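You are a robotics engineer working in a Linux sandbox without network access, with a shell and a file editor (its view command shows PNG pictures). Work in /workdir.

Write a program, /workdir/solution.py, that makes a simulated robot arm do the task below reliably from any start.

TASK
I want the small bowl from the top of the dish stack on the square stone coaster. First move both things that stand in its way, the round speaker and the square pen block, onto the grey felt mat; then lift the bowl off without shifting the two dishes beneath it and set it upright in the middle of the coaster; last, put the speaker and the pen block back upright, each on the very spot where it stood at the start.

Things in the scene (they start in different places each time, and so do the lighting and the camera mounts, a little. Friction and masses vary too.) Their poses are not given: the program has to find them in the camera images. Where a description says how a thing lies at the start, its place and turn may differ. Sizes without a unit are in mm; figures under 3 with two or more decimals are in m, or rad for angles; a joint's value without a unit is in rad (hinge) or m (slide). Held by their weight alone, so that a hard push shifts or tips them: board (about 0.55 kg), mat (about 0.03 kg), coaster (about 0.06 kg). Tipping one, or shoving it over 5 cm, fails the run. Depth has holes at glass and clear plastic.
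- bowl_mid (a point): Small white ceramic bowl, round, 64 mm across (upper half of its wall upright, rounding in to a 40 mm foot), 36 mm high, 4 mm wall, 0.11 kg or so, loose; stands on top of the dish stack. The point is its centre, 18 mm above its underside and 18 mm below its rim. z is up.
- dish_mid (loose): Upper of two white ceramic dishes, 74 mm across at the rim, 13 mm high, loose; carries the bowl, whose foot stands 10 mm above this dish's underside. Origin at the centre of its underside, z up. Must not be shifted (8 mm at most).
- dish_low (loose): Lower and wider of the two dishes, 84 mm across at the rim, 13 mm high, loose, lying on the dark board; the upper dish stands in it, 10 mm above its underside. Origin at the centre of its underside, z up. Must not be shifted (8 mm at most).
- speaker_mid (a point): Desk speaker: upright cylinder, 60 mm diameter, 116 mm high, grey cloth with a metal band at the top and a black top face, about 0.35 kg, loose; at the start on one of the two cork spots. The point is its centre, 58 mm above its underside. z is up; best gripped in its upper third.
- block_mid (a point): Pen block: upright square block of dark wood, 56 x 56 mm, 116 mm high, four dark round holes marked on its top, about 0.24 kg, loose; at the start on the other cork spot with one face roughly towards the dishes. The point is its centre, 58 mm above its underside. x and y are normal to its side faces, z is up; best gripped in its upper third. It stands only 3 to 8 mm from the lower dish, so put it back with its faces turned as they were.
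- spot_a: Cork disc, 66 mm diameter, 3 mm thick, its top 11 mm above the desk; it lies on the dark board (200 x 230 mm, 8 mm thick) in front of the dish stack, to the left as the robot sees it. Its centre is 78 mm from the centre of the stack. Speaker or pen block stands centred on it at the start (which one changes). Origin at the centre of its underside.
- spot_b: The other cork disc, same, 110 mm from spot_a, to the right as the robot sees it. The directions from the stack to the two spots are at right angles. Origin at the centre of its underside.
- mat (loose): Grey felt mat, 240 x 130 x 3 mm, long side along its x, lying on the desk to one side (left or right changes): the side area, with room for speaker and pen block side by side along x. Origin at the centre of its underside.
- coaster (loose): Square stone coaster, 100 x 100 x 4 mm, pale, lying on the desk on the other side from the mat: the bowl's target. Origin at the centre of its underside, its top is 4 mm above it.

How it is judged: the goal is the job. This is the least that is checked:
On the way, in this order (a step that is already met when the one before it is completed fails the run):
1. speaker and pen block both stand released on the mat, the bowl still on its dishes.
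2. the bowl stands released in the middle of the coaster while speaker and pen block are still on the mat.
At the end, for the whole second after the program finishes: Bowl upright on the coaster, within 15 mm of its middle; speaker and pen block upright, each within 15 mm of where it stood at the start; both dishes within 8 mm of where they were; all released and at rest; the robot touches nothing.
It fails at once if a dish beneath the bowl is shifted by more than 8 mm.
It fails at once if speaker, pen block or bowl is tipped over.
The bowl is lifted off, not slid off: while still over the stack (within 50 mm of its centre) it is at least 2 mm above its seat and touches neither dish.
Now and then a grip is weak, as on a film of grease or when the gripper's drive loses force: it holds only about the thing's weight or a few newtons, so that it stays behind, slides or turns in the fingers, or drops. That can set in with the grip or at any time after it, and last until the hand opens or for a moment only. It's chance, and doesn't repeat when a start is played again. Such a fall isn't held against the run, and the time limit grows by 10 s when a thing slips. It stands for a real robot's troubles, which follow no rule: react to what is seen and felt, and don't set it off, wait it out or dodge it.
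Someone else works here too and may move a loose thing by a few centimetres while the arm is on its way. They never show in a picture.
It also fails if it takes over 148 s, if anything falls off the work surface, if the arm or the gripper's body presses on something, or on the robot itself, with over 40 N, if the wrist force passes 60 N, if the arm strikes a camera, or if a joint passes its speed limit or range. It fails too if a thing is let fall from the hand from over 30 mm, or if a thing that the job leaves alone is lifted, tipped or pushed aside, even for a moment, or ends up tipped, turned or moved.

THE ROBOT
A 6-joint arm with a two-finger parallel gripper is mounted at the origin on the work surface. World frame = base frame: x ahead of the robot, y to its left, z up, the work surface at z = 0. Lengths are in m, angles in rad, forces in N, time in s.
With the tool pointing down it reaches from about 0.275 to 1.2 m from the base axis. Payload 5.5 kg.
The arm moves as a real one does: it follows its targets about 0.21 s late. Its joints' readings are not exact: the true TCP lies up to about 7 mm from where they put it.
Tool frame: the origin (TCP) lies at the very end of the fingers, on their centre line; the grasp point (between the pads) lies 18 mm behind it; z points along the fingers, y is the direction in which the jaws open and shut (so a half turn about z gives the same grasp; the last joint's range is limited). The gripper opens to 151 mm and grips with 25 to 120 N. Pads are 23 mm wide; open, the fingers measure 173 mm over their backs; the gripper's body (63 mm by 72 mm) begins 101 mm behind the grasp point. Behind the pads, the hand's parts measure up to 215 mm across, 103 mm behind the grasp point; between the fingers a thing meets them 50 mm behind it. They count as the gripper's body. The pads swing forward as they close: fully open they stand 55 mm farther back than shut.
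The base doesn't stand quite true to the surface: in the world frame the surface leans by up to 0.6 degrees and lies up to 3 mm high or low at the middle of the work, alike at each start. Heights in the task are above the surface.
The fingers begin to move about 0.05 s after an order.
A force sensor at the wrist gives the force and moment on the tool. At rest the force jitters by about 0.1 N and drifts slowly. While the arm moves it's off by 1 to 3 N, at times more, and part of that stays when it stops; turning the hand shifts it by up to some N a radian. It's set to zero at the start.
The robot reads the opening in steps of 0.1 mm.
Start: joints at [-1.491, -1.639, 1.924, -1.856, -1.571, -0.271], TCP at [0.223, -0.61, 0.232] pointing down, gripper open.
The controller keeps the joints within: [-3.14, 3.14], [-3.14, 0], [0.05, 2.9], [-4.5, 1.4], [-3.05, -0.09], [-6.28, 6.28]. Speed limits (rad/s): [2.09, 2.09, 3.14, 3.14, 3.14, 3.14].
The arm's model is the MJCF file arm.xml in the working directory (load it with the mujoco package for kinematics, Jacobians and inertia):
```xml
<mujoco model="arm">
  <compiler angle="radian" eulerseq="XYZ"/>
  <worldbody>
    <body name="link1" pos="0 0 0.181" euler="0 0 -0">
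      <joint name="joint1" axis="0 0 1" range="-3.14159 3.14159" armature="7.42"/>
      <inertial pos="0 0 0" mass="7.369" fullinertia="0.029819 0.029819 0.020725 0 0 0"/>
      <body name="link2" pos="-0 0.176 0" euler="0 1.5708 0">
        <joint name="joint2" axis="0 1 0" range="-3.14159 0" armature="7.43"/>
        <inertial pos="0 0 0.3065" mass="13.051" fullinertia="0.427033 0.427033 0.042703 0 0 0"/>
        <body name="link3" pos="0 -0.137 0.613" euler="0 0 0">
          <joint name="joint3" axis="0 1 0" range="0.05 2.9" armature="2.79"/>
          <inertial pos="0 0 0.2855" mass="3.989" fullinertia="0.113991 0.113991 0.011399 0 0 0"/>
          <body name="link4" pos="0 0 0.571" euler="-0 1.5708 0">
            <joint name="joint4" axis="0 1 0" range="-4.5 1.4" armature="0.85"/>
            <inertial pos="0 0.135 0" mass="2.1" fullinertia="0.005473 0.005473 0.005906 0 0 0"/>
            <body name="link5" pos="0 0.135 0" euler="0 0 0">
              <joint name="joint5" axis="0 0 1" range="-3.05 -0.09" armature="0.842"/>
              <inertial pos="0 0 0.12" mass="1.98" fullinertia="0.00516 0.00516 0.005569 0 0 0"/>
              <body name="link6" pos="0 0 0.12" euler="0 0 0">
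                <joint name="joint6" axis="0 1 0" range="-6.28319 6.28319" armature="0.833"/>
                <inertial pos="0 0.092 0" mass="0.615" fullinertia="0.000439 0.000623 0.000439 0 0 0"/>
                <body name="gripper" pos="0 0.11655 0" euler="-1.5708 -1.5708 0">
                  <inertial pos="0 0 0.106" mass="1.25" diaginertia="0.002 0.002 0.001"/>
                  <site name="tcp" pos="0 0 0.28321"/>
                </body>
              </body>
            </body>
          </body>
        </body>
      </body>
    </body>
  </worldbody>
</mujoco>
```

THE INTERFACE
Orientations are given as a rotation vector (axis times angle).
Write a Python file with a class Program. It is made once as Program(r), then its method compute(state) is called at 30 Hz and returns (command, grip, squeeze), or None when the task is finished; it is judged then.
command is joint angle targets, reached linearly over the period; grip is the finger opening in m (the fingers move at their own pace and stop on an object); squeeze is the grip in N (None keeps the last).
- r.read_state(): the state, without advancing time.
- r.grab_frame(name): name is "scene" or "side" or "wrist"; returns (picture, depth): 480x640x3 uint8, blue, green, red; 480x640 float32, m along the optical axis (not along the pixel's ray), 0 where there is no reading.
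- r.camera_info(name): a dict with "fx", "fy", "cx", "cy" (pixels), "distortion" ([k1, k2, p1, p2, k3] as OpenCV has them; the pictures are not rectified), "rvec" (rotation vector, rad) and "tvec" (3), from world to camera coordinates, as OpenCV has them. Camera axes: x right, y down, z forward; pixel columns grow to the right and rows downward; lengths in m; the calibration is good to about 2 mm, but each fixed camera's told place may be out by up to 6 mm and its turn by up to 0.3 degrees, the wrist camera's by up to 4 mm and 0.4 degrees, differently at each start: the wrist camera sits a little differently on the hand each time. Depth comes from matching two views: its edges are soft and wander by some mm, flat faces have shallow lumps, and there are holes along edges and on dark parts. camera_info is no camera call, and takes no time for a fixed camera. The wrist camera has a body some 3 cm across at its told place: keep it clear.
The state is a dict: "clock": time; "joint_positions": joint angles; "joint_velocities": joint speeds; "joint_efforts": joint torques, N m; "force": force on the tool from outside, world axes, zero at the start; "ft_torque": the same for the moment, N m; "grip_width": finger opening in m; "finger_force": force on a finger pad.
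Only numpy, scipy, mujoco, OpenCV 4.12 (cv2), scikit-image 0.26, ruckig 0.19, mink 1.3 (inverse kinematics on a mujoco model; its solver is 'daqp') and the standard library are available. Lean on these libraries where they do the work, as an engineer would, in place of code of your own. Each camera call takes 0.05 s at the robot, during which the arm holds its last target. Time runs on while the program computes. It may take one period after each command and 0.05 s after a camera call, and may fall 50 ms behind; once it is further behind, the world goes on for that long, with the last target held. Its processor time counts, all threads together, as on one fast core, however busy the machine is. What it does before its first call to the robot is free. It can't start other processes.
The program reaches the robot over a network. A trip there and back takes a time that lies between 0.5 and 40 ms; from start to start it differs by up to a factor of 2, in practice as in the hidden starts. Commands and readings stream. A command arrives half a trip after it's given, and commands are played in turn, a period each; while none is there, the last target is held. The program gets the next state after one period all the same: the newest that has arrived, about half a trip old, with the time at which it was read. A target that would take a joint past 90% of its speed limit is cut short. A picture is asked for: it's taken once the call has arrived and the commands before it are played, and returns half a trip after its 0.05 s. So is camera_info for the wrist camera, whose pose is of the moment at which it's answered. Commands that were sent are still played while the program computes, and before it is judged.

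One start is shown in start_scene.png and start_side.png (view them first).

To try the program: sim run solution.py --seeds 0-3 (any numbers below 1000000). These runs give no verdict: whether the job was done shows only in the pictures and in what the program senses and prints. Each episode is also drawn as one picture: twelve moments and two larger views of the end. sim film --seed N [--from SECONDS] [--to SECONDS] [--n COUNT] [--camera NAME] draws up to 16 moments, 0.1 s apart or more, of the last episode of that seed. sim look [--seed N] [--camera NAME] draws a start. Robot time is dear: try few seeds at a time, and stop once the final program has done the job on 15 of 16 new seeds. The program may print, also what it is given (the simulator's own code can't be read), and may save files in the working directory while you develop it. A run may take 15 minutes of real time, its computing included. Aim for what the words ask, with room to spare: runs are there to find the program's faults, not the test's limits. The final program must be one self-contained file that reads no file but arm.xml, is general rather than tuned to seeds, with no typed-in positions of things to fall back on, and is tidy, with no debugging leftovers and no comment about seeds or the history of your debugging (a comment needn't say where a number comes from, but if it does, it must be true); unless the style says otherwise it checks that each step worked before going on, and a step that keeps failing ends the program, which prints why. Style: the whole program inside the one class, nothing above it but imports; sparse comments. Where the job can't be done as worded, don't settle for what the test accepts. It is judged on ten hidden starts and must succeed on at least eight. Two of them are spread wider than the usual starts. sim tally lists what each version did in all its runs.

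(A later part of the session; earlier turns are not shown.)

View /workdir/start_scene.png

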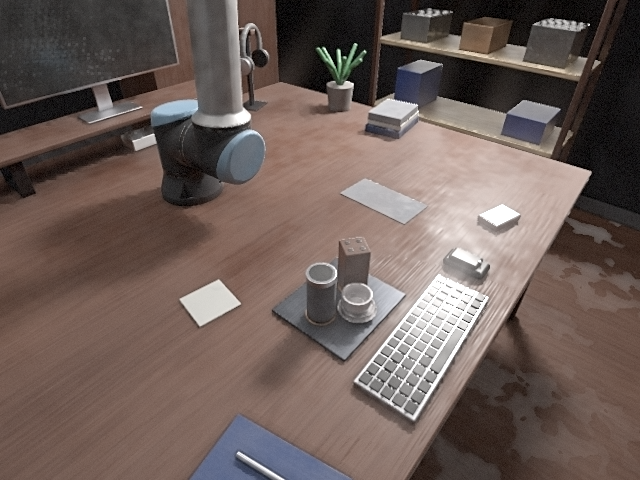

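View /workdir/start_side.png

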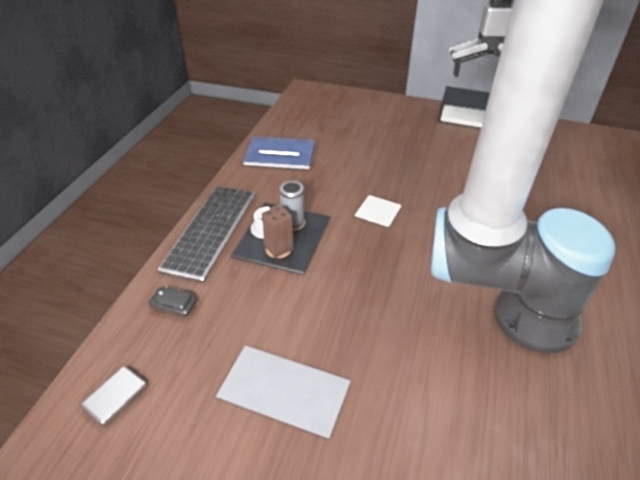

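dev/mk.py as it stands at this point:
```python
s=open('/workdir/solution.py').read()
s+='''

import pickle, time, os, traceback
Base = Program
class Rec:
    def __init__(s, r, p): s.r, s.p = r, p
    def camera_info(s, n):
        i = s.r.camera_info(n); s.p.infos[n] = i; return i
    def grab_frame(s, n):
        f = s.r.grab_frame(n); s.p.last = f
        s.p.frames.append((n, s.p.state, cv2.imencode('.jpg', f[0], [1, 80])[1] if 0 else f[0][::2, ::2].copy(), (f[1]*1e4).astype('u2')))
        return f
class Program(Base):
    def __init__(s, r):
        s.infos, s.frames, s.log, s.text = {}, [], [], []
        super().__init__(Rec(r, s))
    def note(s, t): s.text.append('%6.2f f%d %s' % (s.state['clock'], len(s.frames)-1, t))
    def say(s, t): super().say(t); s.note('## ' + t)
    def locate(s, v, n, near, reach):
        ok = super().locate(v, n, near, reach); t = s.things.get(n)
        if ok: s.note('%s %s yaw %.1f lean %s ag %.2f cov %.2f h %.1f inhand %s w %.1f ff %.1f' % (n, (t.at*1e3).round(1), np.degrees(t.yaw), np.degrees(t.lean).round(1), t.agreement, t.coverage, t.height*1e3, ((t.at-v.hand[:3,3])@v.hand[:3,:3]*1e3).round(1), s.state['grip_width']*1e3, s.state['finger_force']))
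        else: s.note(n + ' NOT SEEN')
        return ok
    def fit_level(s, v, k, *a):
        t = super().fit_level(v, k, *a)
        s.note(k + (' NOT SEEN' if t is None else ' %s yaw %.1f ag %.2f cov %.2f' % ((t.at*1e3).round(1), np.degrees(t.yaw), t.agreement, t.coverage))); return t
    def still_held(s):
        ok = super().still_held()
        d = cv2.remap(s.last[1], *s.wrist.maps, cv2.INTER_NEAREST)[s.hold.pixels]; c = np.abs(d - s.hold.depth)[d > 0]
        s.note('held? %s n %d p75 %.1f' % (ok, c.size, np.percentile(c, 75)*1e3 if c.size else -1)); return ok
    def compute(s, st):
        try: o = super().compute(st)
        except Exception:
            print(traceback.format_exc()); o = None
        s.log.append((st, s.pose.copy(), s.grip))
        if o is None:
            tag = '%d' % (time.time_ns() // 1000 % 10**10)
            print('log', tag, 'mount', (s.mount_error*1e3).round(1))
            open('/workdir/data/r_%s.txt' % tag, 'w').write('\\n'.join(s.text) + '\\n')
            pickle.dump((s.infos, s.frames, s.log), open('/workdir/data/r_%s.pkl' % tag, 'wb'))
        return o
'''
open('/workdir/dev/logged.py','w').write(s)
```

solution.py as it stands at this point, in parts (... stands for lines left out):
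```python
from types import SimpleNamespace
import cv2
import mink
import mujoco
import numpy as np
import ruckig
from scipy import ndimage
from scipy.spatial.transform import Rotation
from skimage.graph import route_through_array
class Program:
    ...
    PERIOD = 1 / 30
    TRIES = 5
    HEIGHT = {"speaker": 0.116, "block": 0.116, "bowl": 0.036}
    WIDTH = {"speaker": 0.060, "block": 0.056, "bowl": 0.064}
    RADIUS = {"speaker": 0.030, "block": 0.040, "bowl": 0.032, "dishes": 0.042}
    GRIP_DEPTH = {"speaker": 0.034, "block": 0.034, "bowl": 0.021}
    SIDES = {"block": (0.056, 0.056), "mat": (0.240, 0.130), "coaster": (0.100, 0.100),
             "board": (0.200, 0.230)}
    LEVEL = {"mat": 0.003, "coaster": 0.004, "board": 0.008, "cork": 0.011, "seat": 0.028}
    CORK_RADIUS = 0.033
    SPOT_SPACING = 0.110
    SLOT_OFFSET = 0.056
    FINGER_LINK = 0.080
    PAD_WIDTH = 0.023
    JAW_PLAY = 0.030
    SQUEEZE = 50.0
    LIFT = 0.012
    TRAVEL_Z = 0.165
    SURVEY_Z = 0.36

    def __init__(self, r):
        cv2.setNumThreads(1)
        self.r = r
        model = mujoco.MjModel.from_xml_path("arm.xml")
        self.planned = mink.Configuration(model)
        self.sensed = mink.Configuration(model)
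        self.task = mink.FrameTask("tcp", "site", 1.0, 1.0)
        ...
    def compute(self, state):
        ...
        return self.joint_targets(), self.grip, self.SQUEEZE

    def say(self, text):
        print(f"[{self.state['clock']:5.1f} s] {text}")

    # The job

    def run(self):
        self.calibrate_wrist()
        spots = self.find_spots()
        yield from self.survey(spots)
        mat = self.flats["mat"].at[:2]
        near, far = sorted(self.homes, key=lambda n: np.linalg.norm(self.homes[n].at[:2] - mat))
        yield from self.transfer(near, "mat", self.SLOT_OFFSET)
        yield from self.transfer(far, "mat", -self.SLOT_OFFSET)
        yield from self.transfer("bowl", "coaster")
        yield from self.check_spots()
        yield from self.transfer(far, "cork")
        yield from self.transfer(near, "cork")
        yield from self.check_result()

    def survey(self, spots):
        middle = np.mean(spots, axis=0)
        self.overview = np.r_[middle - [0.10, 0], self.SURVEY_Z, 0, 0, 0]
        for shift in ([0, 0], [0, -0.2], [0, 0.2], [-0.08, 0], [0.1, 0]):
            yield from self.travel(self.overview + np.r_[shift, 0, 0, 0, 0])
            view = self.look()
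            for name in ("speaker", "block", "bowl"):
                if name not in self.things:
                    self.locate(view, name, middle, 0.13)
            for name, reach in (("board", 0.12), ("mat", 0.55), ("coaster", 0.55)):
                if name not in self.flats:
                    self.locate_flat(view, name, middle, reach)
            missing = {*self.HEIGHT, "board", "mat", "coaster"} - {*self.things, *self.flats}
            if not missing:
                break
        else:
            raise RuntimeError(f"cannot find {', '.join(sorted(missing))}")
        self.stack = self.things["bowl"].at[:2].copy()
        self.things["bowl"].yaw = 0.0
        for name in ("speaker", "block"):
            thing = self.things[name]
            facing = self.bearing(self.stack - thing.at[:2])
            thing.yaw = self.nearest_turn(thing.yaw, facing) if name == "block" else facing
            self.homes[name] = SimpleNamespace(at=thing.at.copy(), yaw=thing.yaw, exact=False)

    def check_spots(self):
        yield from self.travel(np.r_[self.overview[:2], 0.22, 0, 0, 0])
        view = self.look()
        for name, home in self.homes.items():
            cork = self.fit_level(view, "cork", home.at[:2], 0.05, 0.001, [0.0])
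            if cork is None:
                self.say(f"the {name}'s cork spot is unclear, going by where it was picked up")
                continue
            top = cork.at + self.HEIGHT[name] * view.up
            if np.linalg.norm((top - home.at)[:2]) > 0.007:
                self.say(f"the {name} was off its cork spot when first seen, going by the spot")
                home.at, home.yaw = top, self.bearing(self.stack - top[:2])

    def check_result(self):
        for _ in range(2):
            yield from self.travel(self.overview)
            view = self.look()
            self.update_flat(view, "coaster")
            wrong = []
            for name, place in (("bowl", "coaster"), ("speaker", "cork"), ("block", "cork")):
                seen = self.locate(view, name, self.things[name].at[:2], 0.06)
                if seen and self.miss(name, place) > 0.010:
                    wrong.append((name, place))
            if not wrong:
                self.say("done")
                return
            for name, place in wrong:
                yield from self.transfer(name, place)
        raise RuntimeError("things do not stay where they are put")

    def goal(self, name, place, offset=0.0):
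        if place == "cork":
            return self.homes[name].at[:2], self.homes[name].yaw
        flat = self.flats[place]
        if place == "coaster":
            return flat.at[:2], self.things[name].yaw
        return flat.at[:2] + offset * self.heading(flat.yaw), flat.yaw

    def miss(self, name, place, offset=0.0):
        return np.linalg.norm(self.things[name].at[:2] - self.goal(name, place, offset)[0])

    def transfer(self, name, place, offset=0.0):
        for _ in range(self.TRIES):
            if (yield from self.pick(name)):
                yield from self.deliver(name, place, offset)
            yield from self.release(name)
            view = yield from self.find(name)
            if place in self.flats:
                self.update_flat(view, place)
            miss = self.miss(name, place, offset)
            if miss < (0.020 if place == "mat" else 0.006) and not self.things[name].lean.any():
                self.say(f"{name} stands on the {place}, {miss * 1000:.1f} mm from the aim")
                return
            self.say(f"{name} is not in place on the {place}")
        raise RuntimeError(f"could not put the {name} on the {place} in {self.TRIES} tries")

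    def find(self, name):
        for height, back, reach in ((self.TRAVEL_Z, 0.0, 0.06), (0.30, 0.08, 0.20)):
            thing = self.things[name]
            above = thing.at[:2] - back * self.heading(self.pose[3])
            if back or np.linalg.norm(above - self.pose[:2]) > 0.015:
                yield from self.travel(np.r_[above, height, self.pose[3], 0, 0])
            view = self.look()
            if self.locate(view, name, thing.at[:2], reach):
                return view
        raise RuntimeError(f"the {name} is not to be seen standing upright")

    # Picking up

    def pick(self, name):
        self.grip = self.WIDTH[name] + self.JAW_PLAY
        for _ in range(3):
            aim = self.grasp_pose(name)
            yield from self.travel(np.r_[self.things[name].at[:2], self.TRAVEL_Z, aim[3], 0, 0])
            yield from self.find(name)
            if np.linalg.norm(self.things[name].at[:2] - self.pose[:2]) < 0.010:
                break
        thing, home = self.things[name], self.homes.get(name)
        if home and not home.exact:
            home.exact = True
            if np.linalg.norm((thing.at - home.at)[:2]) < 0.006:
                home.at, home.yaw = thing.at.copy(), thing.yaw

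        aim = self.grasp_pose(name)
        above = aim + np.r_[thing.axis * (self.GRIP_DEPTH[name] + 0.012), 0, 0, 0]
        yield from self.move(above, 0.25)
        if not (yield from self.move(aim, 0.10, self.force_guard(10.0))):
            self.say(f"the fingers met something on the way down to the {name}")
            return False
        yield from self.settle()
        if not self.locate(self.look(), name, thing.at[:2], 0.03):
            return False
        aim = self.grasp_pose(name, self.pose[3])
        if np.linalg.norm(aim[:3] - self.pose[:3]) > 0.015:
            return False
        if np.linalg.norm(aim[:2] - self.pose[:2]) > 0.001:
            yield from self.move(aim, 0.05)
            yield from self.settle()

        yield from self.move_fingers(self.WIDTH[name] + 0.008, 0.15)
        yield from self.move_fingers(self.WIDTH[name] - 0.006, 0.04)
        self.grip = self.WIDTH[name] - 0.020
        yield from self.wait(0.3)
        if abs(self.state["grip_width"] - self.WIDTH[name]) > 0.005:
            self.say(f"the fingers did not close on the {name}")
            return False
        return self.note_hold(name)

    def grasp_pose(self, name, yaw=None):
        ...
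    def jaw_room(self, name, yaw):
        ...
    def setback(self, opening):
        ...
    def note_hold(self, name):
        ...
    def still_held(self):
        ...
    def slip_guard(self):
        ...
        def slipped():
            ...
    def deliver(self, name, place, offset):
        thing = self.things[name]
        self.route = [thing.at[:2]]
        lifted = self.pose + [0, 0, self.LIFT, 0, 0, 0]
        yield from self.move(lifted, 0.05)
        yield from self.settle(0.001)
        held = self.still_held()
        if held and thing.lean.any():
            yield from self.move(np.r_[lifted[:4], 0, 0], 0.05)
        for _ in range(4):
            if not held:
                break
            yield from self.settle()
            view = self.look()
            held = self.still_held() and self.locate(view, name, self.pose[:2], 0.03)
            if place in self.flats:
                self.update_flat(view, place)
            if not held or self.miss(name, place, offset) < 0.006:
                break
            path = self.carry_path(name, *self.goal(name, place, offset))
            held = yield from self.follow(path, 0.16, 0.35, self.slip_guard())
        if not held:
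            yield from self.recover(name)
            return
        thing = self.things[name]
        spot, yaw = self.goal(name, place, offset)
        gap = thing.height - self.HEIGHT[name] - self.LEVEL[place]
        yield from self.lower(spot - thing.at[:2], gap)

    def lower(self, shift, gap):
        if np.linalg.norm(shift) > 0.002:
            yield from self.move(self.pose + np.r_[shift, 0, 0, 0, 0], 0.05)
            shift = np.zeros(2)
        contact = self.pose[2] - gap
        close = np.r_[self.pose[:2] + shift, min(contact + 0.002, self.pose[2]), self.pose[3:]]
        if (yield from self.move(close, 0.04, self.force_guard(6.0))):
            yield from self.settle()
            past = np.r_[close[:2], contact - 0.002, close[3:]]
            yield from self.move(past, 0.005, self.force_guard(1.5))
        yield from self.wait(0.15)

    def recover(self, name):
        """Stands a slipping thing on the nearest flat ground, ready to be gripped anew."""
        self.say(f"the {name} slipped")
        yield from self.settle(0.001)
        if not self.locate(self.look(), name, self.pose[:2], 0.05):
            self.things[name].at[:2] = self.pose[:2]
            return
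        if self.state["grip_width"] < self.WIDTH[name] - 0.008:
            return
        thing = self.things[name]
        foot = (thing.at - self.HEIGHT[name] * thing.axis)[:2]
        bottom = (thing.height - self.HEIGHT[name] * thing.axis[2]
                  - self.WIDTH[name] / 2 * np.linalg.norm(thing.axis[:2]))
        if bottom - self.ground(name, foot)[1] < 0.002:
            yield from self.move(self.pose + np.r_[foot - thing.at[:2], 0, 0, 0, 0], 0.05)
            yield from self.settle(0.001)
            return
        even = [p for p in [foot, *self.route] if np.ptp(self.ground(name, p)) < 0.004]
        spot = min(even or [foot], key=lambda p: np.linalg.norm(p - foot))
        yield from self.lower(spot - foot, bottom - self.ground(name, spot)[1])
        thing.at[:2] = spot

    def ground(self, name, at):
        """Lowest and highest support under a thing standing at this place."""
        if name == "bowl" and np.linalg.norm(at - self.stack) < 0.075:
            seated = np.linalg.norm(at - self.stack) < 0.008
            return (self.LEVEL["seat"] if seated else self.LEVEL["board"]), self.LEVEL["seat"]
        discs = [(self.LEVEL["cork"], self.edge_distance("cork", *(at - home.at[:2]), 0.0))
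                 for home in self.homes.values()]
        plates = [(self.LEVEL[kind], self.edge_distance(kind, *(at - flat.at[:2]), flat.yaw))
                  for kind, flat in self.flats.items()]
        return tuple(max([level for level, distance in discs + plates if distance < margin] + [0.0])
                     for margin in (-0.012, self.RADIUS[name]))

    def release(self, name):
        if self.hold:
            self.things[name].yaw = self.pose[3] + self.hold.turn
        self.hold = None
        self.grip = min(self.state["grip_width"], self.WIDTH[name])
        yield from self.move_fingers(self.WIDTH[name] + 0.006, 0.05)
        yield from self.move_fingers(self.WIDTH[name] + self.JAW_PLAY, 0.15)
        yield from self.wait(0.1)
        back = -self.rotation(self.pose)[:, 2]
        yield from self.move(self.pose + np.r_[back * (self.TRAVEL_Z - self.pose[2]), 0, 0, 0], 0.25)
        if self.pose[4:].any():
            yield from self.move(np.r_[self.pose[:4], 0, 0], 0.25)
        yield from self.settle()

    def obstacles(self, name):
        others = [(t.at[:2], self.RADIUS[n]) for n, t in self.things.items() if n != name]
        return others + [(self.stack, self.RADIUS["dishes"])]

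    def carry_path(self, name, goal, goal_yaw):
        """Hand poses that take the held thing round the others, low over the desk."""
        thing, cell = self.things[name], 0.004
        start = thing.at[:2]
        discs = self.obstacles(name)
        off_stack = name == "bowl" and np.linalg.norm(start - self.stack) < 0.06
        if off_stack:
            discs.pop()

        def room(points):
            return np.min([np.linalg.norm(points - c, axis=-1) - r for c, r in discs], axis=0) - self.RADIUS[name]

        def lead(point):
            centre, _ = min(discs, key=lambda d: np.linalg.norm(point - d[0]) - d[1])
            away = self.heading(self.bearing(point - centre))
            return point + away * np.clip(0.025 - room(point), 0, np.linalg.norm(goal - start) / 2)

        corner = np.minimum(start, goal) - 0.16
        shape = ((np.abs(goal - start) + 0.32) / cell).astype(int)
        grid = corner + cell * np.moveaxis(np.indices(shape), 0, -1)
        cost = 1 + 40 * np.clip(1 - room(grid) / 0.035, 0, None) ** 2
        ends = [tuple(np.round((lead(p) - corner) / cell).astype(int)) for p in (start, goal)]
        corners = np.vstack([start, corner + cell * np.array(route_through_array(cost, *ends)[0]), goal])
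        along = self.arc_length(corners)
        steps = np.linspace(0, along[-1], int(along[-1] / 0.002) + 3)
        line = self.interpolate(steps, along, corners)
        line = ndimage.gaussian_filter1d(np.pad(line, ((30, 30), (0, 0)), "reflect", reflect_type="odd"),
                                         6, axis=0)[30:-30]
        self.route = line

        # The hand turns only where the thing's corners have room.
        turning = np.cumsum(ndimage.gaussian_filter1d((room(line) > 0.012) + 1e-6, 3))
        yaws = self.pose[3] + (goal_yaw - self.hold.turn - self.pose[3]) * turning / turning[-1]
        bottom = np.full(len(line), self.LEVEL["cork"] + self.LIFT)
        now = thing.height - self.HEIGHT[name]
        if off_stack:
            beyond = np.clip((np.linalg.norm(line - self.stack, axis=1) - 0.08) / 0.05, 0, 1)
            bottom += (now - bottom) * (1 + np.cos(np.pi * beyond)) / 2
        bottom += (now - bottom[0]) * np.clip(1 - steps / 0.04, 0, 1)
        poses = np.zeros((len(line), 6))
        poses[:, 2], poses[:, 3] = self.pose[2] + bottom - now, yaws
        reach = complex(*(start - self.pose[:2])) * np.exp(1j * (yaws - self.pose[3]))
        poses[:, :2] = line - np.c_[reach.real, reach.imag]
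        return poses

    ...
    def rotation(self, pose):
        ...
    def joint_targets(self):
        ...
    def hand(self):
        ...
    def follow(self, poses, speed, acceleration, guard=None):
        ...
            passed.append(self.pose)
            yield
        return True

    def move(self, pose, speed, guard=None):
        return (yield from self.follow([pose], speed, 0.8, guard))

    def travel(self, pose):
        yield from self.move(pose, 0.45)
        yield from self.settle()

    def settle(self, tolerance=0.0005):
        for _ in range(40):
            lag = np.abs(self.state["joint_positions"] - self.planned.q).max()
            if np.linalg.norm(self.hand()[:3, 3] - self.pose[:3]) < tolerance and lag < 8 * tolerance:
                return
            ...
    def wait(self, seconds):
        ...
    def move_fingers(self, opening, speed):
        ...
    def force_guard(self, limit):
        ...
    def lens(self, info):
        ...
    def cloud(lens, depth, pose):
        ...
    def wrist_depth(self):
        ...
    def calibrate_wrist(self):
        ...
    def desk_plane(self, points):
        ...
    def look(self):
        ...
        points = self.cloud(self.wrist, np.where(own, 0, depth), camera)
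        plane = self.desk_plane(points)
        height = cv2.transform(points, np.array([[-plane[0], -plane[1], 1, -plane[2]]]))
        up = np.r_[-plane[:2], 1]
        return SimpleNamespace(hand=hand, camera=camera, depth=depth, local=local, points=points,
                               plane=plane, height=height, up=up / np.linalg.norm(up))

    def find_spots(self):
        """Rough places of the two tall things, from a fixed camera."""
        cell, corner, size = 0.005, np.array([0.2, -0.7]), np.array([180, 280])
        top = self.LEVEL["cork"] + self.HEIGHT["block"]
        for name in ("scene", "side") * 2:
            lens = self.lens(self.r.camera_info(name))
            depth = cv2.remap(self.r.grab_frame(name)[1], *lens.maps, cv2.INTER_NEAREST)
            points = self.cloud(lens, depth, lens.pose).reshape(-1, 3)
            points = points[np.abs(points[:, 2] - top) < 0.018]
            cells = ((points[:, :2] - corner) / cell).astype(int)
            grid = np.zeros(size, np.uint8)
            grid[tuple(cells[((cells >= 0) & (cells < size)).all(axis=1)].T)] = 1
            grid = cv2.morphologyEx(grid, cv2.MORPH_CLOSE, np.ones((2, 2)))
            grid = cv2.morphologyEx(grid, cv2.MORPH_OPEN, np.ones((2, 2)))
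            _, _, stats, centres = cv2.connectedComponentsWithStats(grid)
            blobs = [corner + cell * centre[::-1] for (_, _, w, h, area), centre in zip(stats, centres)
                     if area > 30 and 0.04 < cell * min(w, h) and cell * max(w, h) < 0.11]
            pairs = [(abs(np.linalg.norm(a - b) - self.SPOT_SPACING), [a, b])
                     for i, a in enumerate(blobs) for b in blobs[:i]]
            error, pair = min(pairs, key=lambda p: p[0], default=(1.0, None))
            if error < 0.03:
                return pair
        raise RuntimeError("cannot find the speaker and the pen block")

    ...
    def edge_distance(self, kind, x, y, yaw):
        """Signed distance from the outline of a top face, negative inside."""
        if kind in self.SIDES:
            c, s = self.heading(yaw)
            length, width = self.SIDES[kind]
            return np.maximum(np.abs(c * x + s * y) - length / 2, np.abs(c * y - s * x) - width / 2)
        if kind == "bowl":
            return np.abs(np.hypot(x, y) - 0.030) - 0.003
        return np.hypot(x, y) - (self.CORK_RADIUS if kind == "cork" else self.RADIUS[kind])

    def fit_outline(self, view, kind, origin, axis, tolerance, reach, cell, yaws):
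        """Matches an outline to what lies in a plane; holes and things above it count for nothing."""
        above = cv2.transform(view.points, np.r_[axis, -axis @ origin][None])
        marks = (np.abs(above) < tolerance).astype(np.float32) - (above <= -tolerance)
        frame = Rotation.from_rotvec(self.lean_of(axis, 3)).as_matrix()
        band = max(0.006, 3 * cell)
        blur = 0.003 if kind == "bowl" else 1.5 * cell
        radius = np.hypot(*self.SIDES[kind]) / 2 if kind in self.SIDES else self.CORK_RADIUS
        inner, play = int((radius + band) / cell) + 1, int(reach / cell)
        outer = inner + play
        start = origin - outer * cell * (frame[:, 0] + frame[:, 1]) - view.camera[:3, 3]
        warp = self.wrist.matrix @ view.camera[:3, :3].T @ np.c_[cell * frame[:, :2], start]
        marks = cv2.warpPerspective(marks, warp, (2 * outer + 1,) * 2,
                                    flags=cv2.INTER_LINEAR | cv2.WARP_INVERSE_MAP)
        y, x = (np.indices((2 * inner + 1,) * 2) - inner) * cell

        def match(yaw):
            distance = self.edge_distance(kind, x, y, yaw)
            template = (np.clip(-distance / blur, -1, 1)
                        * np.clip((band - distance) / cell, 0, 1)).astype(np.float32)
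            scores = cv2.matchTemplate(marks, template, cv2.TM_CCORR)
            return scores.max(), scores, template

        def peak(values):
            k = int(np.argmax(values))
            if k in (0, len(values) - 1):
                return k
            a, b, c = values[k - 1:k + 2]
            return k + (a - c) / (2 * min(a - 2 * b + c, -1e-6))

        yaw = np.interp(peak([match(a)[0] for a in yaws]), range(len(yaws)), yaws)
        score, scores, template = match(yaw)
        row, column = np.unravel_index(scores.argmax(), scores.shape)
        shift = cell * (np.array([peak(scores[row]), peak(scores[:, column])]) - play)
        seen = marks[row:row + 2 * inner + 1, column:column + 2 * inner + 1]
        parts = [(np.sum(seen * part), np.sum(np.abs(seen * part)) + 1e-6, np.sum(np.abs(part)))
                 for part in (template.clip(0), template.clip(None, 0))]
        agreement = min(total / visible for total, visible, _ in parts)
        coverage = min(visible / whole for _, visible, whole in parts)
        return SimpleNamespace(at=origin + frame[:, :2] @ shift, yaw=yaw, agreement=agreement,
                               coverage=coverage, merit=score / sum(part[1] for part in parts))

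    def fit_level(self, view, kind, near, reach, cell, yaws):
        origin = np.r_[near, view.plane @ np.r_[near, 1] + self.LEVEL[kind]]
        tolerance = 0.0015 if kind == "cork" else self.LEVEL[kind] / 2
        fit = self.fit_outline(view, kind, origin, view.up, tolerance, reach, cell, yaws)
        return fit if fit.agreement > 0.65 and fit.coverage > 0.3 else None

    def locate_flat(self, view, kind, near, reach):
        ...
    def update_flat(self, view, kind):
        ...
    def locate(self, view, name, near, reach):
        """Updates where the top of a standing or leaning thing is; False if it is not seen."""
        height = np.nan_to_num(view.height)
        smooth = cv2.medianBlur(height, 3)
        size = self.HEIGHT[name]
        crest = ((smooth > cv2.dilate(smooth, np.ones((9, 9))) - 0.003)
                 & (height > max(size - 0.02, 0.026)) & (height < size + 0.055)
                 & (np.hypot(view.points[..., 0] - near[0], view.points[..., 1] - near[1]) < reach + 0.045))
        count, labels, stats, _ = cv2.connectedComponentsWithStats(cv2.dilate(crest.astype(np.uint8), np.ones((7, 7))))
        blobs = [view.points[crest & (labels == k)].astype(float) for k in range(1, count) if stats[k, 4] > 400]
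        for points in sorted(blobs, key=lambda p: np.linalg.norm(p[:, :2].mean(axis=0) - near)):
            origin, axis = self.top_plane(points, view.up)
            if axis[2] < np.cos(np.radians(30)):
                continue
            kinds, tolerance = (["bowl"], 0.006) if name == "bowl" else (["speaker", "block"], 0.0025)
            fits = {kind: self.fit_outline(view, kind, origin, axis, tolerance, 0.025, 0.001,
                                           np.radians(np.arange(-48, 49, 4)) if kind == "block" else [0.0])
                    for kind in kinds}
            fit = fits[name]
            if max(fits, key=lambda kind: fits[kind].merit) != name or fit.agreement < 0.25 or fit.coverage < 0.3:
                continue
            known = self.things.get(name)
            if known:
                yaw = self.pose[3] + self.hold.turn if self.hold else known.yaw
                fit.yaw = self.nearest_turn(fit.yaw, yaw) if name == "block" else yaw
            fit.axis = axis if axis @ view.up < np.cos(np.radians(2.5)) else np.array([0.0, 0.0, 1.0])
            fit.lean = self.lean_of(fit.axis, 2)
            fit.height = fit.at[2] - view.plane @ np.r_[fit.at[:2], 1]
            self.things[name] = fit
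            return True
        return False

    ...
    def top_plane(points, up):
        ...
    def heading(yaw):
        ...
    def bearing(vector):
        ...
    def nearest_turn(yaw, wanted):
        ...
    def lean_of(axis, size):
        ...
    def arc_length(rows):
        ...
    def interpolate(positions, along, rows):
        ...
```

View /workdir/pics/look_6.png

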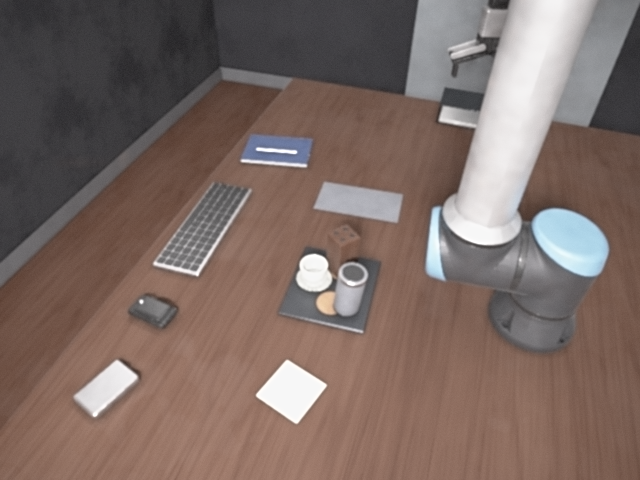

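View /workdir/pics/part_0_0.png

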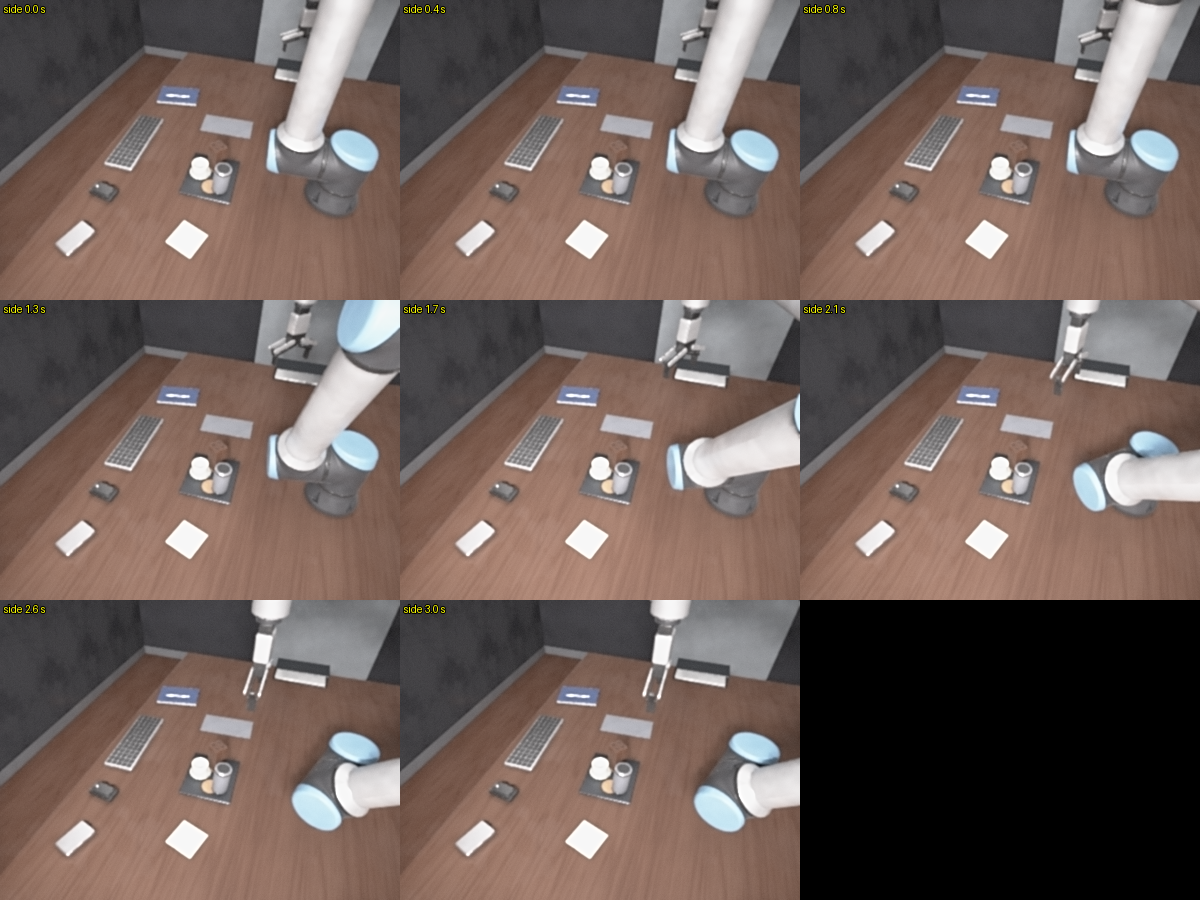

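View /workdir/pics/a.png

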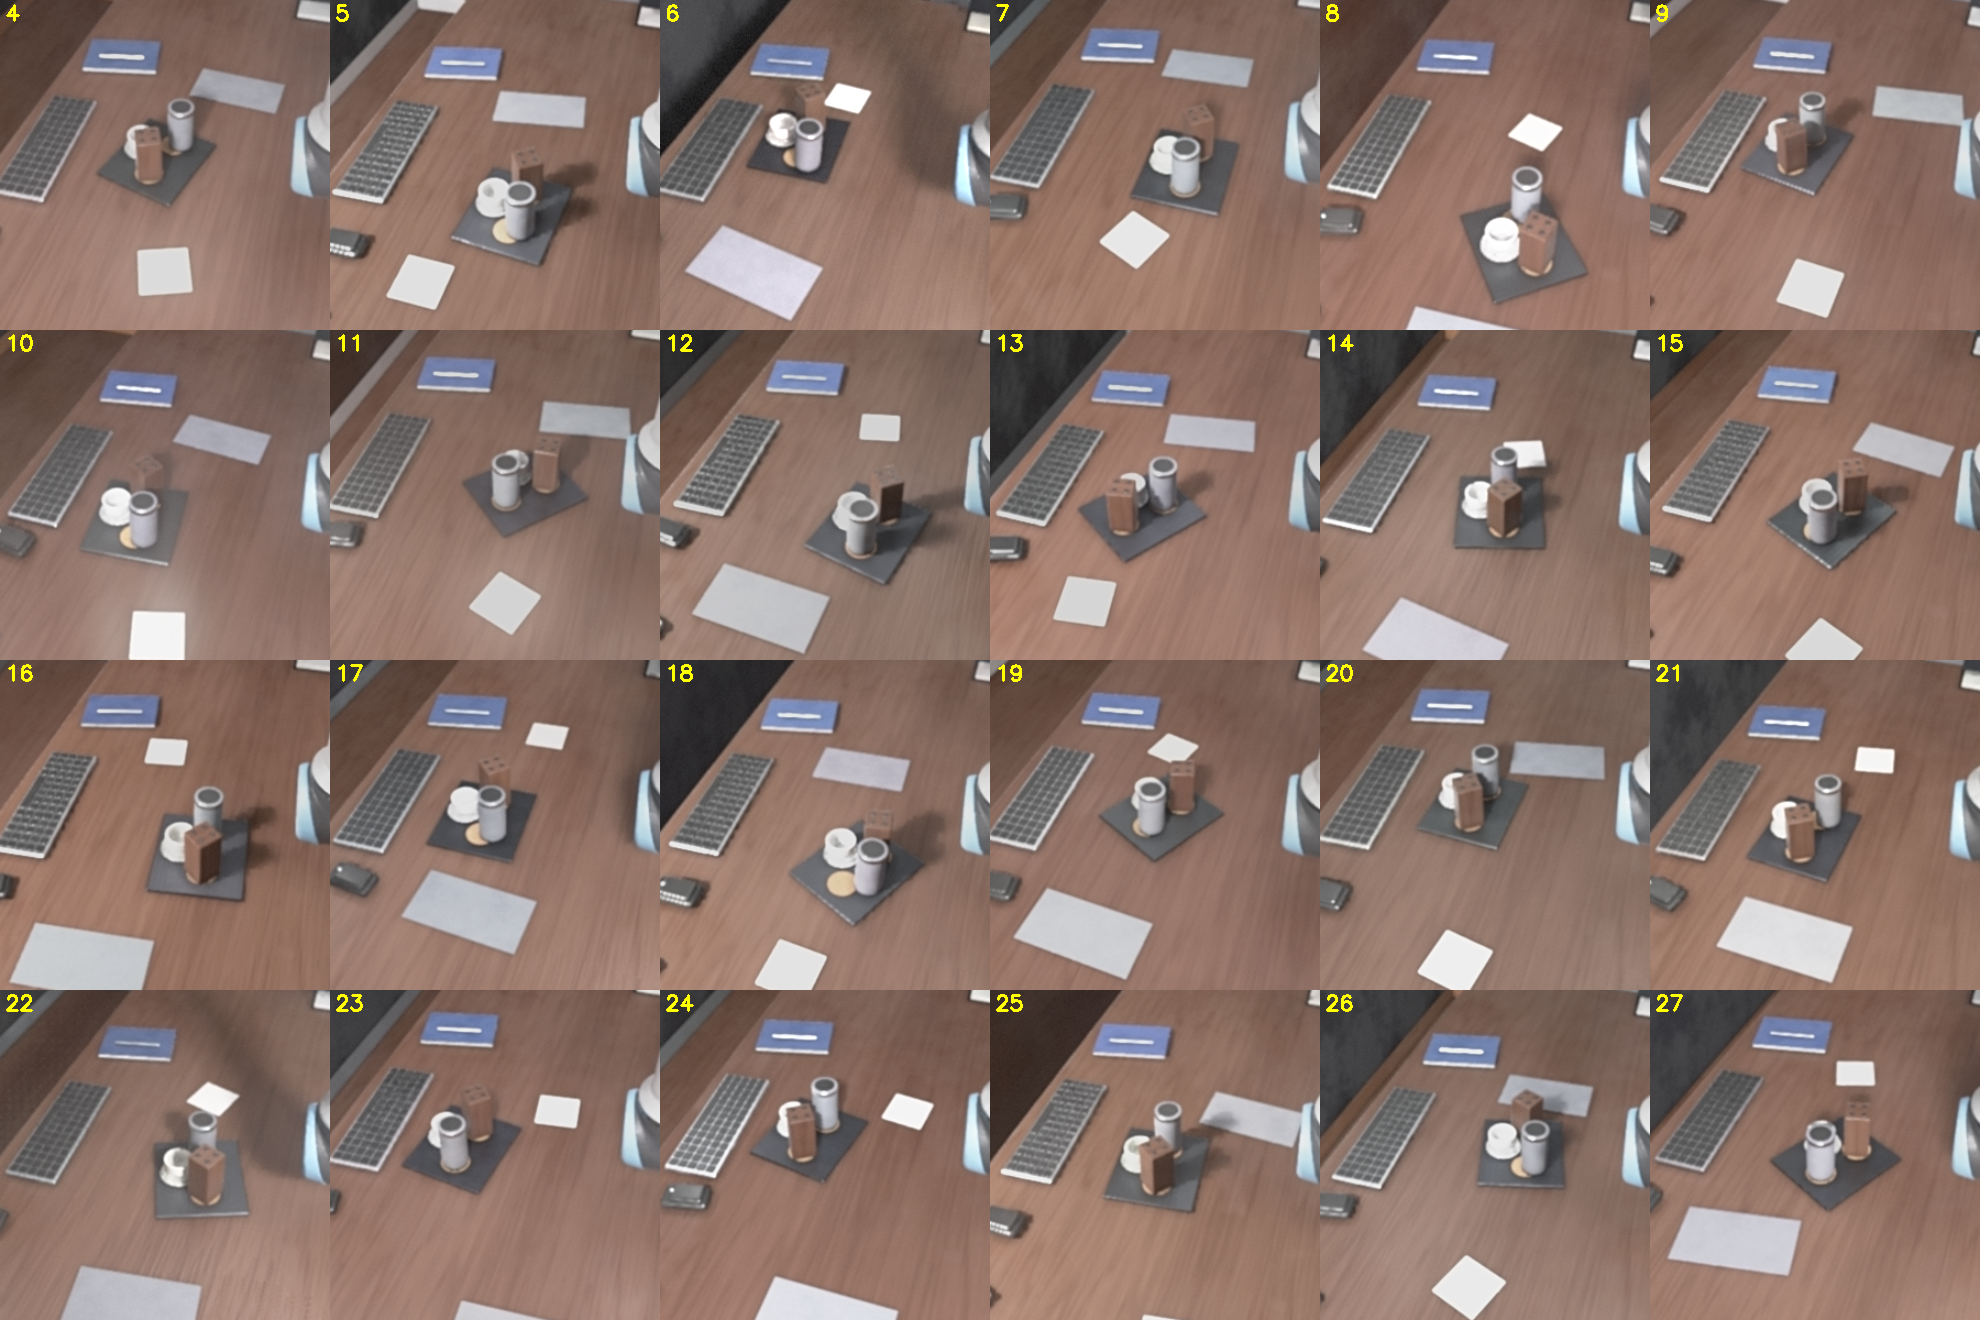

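```bash
cd /workdir; python - <<'E'
s=open('solution.py').read()
def between(a,b,new):
    global s
    i=s.index(a); j=s.index(b,i); s=s[:i]+new+s[j:]
def rep(a,b):
    global s
    assert a in s,a
    s=s.replace(a,b)
between("    def run(self):","    # Picking up",'''    def run(self):
        self.calibrate_wrist()
        first_seen = self.find_tall_things()
        yield from self.survey(np.mean(first_seen, axis=0))
        self.note_homes(first_seen)
        mat = self.flats["mat"].at[:2]
        near, far = sorted(self.homes, key=lambda n: np.linalg.norm(self.things[n].at[:2] - mat))
        yield from self.transfer(near, "mat", self.SLOT_OFFSET)
        yield from self.transfer(far, "mat", -self.SLOT_OFFSET)
        yield from self.transfer("bowl", "coaster")
        yield from self.transfer(far, "start spot")
        yield from self.transfer(near, "start spot")
        yield from self.check_result()

    def survey(self, middle):
        self.overview = np.r_[middle - [0.07, 0], self.SURVEY_Z, 0, 0, 0]
        for shift in ([0, 0], [0, -0.2], [0, 0.2], [-0.08, 0], [0.1, 0]):
            yield from self.travel(self.overview + np.r_[shift, 0, 0, 0, 0])
            view = self.look()
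            for name in self.HEIGHT:
                if name not in self.things:
                    self.locate(view, name, middle, 0.13)
            for name, reach in (("board", 0.12), ("mat", 0.55), ("coaster", 0.55)):
                if name not in self.flats:
                    self.locate_flat(view, name, middle, reach)
            missing = {*self.HEIGHT, "board", "mat", "coaster"} - {*self.things, *self.flats}
            if not missing:
                return
        raise RuntimeError(f"cannot find {', '.join(sorted(missing))}")

    def note_homes(self, first_seen):
        """A home is where the thing really stood, which need not be the middle of its cork disc."""
        self.stack = self.things["bowl"].at[:2].copy()
        for name in ("speaker", "block"):
            thing = self.things[name]
            facing = self.bearing(self.stack - thing.at[:2])
            thing.yaw = self.nearest_turn(thing.yaw, facing) if name == "block" else facing
            self.homes[name] = SimpleNamespace(**vars(thing))
        self.rough_homes = set(self.homes)
        ahead = self.heading(self.flats["board"].yaw)
        self.corks = [self.stack - self.SPOT_SPACING / 2 * (ahead + side * np.array([-ahead[1], ahead[0]]))
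                      for side in (1, -1)]

        # The fixed camera's error is common to both, so a difference means one was moved since.
        now = np.array([home.at[:2] for home in self.homes.values()])
        shifts = min((now - first_seen, now - first_seen[::-1]), key=np.linalg.norm)
        if len(first_seen) == 2 and np.linalg.norm(shifts[0] - shifts[1]) > 0.012:
            block_on_cork = min(np.linalg.norm(now[1] - cork) for cork in self.corks) < 0.008
            moved = 0 if block_on_cork else 1
            name = list(self.homes)[moved]
            self.say(f"the {name} has been moved since the start")
            self.homes[name].at = self.homes[name].at - np.r_[shifts[moved] - shifts[1 - moved], 0]
            self.homes[name].axis, self.homes[name].lean = np.array([0.0, 0.0, 1.0]), np.zeros(2)

    def check_result(self):
        for _ in range(2):
            yield from self.travel(self.overview)
            view = self.look()
            self.update_flat(view, "coaster")
            wrong = []
            for name, place in (("bowl", "coaster"), ("speaker", "start spot"), ("block", "start spot")):
                seen = self.locate(view, name, self.things[name].at[:2], 0.06)
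                if seen and self.miss(name, place) > 0.011:
                    wrong.append((name, place))
            if not wrong:
                self.say("done")
                return
            for name, place in wrong:
                yield from self.transfer(name, place)
        raise RuntimeError("things do not stay where they are put")

    def goal(self, name, place, offset=0.0):
        """Where the top of the thing is to end up."""
        if place not in self.flats:
            return self.homes[name]
        flat = self.flats[place]
        return SimpleNamespace(at=flat.at + np.r_[offset * self.heading(flat.yaw), 0],
                               yaw=flat.yaw if place == "mat" else self.things[name].yaw,
                               axis=np.array([0.0, 0.0, 1.0]), lean=np.zeros(2),
                               height=self.LEVEL[place] + self.HEIGHT[name])

    def miss(self, name, place, offset=0.0):
        thing, goal = self.things[name], self.goal(name, place, offset)
        return np.linalg.norm((thing.at - goal.at - self.HEIGHT[name] / 2 * (thing.axis - goal.axis))[:2])

    def transfer(self, name, place, offset=0.0):
        for _ in range(self.TRIES):
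            if (yield from self.pick(name)):
                yield from self.deliver(name, place, offset)
            yield from self.release(name)
            view = yield from self.find(name)
            if place in self.flats:
                self.update_flat(view, place)
            miss = self.miss(name, place, offset)
            if miss < (0.018 if place == "mat" else 0.008) and self.things[name].axis[2] > np.cos(np.radians(8)):
                self.say(f"the {name} stands on the {place}, {miss * 1000:.1f} mm from the aim")
                return
            self.say(f"the {name} is not in place on the {place}")
        raise RuntimeError(f"could not put the {name} on the {place} in {self.TRIES} tries")

    def find(self, name):
        for height, back, reach in ((self.TRAVEL_Z, 0.0, 0.06), (0.30, 0.08, 0.20)):
            thing = self.things[name]
            above = thing.at[:2] - back * self.heading(self.pose[3])
            if back or np.linalg.norm(above - self.pose[:2]) > 0.015:
                yield from self.travel(np.r_[above, height, self.pose[3], 0, 0])
            view = self.look()
            if self.locate(view, name, thing.at[:2], reach):
                return view
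        raise RuntimeError(f"the {name} is not to be seen standing upright")

''')
between("        thing, home = self.things[name], self.homes.get(name)","        aim = self.grasp_pose(name)\n        above",'''        thing = self.things[name]
        if name in self.rough_homes:
            self.rough_homes.remove(name)
            if np.linalg.norm((thing.at - self.homes[name].at)[:2]) < 0.006:
                self.homes[name] = SimpleNamespace(**vars(thing))

''')
between("        for _ in range(4):\n            if not held:","    def lower(",'''        for _ in range(4):
            if not held:
                break
            yield from self.settle()
            view = self.look()
            held = self.still_held() and self.locate(view, name, self.pose[:2], 0.03)
            if place in self.flats:
                self.update_flat(view, place)
            goal = self.goal(name, place, offset)
            if not held or np.linalg.norm((goal.at - self.things[name].at)[:2]) < 0.006:
                break
            held = yield from self.follow(self.carry_path(name, goal), 0.16, 0.35, self.slip_guard())
        if not held:
            yield from self.recover(name)
            return
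        thing = self.things[name]
        above = np.r_[self.pose[:4], goal.lean]
        if name == "block":
            above[3] = goal.yaw - self.hold.turn
        above[:2] += (goal.at - thing.at - (self.rotation(above) - self.rotation(self.pose)) @ self.hold.top)[:2]
        yield from self.lower(above, thing.height - goal.height)

''')
between("    def lower(","        if (yield from self.move(close",'''    def lower(self, above, gap):
        if np.linalg.norm(above[:2] - self.pose[:2]) > 0.001:
            yield from self.move(above, 0.08)
        contact = above[2] - gap
        close = np.r_[above[:2], min(contact + 0.0015, above[2]), above[3:]]
''')
rep('''            self.things[name].at[:2] = self.pose[:2]
''','''            self.things[name].at = self.pose[:3].copy()
''')
rep('''        yield from self.lower(spot - foot, bottom - self.ground(name, spot)[1])
        thing.at[:2] = spot
''','''        yield from self.lower(self.pose + np.r_[spot - foot, 0, 0, 0, 0], bottom - self.ground(name, spot)[1])
''')
rep('''        if self.hold:
            self.things[name].yaw = self.pose[3] + self.hold.turn
''','''        if self.hold:
            self.things[name].at = self.pose[:3] + self.rotation(self.pose) @ self.hold.top
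            self.things[name].yaw = self.pose[3] + self.hold.turn
''')
rep('''        if not self.locate(self.look(), name, self.pose[:2], 0.05):
            self.things[name].at = self.pose[:3].copy()
            return
        if self.state["grip_width"] < self.WIDTH[name] - 0.008:
            return
''','''        seen = self.locate(self.look(), name, self.pose[:2], 0.05)
        if not seen or self.state["grip_width"] < self.WIDTH[name] - 0.008:
            return
''')
rep('''self.edge_distance("cork", *(at - home.at[:2]), 0.0))
                 for home in self.homes.values()]''','''np.linalg.norm(at - cork) - self.CORK_RADIUS) for cork in self.corks]''')
rep("def carry_path(self, name, goal, goal_yaw):","def carry_path(self, name, target):")
rep("        start = thing.at[:2]\n","        start, goal = thing.at[:2], target.at[:2]\n")
rep("goal_yaw","target.yaw")
rep('''            centre, _ = min(discs, key=lambda d: np.linalg.norm(point - d[0]) - d[1])
            away = self.heading(self.bearing(point - centre))
''','''            push = sum(self.heading(self.bearing(point - c)) * np.exp((r - np.linalg.norm(point - c)) / 0.015)
                       for c, r in discs)
            away = self.heading(self.bearing(push))
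''')
rep('''    def travel(self, pose):
        yield from self.move(pose, 0.45)
''','''    def travel(self, pose):
        outward = max(1.0, self.NEAREST_REACH / np.linalg.norm(pose[:2]))
        yield from self.move(np.r_[pose[:2] * outward, pose[2:]], 0.45)
''')
rep("    SURVEY_Z = 0.36\n","    SURVEY_Z = 0.36\n    NEAREST_REACH = 0.30\n")
rep("def find_spots","def find_tall_things")
between("            blobs = [corner + cell * centre","        raise RuntimeError(\"cannot find the speaker",'''            blobs = [(corner + cell * centre[::-1], cell * max(w, h))
                     for (_, _, w, h, area), centre in zip(stats, centres) if area > 30 and cell * min(w, h) > 0.04]
            singles = [at for at, span in blobs if span < 0.10]
            pairs = [(abs(np.linalg.norm(a - b) - self.SPOT_SPACING), [a, b])
                     for i, a in enumerate(singles) for b in singles[:i]]
            error, pair = min(pairs, key=lambda p: p[0], default=(1.0, None))
            if error < 0.09:
                return np.array(pair)
            merged += [at for at, span in blobs if 0.10 <= span < 0.17]
        if merged:
            return np.array(merged[:1])
''')
rep('''        for name in ("scene", "side") * 2:''','''        merged = []
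        for name in ("scene", "side") * 2:''')
rep('''(self.CORK_RADIUS if kind == "cork" else self.RADIUS[kind])''','self.RADIUS[kind]')
rep('''else self.CORK_RADIUS
        inner''','''else self.RADIUS[kind]
        inner''')
rep('''        tolerance = 0.0015 if kind == "cork" else self.LEVEL[kind] / 2
        fit = self.fit_outline(view, kind, origin, view.up, tolerance, reach''','''        fit = self.fit_outline(view, kind, origin, view.up, self.LEVEL[kind] / 2, reach''')
rep("np.cos(np.radians(2.5))","np.cos(np.radians(2.2))")
open('solution.py','w').write(s)
m=open('dev/mk.py').read()
m=m.replace("cv2.imencode('.jpg', f[0], [1, 80])[1] if 0 else f[0][::2, ::2].copy(), (f[1]*1e4).astype('u2')","f[0], f[1]")
m=m.replace("            pickle.dump((s.infos, s.frames, s.log), open('/workdir/data/r_%s.pkl' % tag, 'wb'))","""            pickle.dump((s.infos, s.log), open('/workdir/data/r_%s.pkl' % tag, 'wb'))
            keep = sorted({j for k in s.marks for j in range(max(0, k-3), min(len(s.frames), k+4))})[:40]
            pickle.dump({k: (s.frames[k][1], cv2.imencode('.jpg', s.frames[k][2])[1], (s.frames[k][3]*1e4).astype('u2')) for k in [0, 1, 2, 3] + keep}, open('/workdir/data/f_%s.pkl' % tag, 'wb'))""")
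m=m.replace("s.infos, s.frames, s.log, s.text = {}, [], [], []","s.infos, s.frames, s.log, s.text, s.marks = {}, [], [], [], []")
m=m.replace("def say(s, t): super().say(t); s.note('## ' + t)","""def say(s, t):
        super().say(t); s.note('## ' + t)
        if 'stands' not in t and 'done' not in t: s.marks.append(len(s.frames)-1)
    def note_homes(s, f):
        super().note_homes(f); s.note('first %s corks %s' % ((f*1e3).round(1).tolist(), (np.array(s.corks)*1e3).round(1).tolist()))""")
open('dev/mk.py','w').write(m)
E
python dev/mk.py; time sim run dev/logged.py --seeds 2-5
```

```text
seed 2: ran (78.78 s, 0.2 s of it while the program computed)
  peaks (forces smoothed over 0.04 s; joint_speed as a share of its limit): {'wrist_N': 8.67, 'joint_speed': 0.43}; upsets: ['mat was moved 19 mm at 10.4 s']
  printed:
    [ 19.0 s] the speaker stands on the mat, 0.7 mm from the aim
    [ 32.6 s] the block stands on the mat, 1.0 mm from the aim
    [ 48.1 s] the bowl stands on the coaster, 0.8 mm from the aim
    [ 61.9 s] the block stands on the start spot, 1.1 mm from the aim
    [ 75.6 s] the speaker stands on the start spot, 0.2 mm from the aim
    [ 77.4 s] done
    log 7048736473 mount [-1.3  0.8  0. ]
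seed 3: ran (80.06 s, 0.23 s of it while the program computed)
  peaks (forces smoothed over 0.04 s; joint_speed as a share of its limit): {'wrist_N': 9.9, 'joint_speed': 0.58}; upsets: ['mat was moved 25 mm at 5.3 s']
  printed:
    [ 17.5 s] the speaker stands on the mat, 1.1 mm from the aim
    [ 32.2 s] the block stands on the mat, 2.8 mm from the aim
    [ 47.2 s] the bowl stands on the coaster, 0.6 mm from the aim
    [ 62.1 s] the block stands on the start spot, 0.7 mm from the aim
    [ 76.9 s] the speaker stands on the start spot, 0.2 mm from the aim
    [ 78.6 s] done
    log 7011484910 mount [ 2.   0.3 -1.9]
seed 4: ran (76.16 s, 0.19 s of it while the program computed)
  peaks (forces smoothed over 0.04 s; joint_speed as a share of its limit): {'wrist_N': 9.16, 'joint_speed': 0.52}
  printed:
    [ 15.4 s] the speaker stands on the mat, 0.7 mm from the aim
    [ 30.2 s] the block stands on the mat, 0.4 mm from the aim
    [ 45.6 s] the bowl stands on the coaster, 0.7 mm from the aim
    [ 60.2 s] the block stands on the start spot, 0.6 mm from the aim
    [ 73.0 s] the speaker stands on the start spot, 0.6 mm from the aim
    [ 74.7 s] done
    log 7009756589 mount [2.3 0.3 2.4]
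seed 5: ran (76.01 s, 0.21 s of it while the program computed)
  peaks (forces smoothed over 0.04 s; joint_speed as a share of its limit): {'wrist_N': 9.12, 'joint_speed': 0.52}
  printed:
    [ 16.2 s] the block stands on the mat, 1.3 mm from the aim
    [ 30.8 s] the speaker stands on the mat, 1.0 mm from the aim
    [ 44.9 s] the bowl stands on the coaster, 0.5 mm from the aim
    [ 59.4 s] the speaker stands on the start spot, 1.8 mm from the aim
    [ 72.9 s] the block stands on the start spot, 0.7 mm from the aim
    [ 74.6 s] done
    log 7002412810 mount [4.5 1.2 2.1]
seed 2 drawn, picture: /workdir/pics/film_10_2.png
seed 3 drawn, picture: /workdir/pics/film_10_3.png
seed 4 drawn, picture: /workdir/pics/film_10_4.png
seed 5 drawn, picture: /workdir/pics/film_10_5.png
4 run

real	3m52.104s
user	0m0.029s
sys	0m0.011s
```

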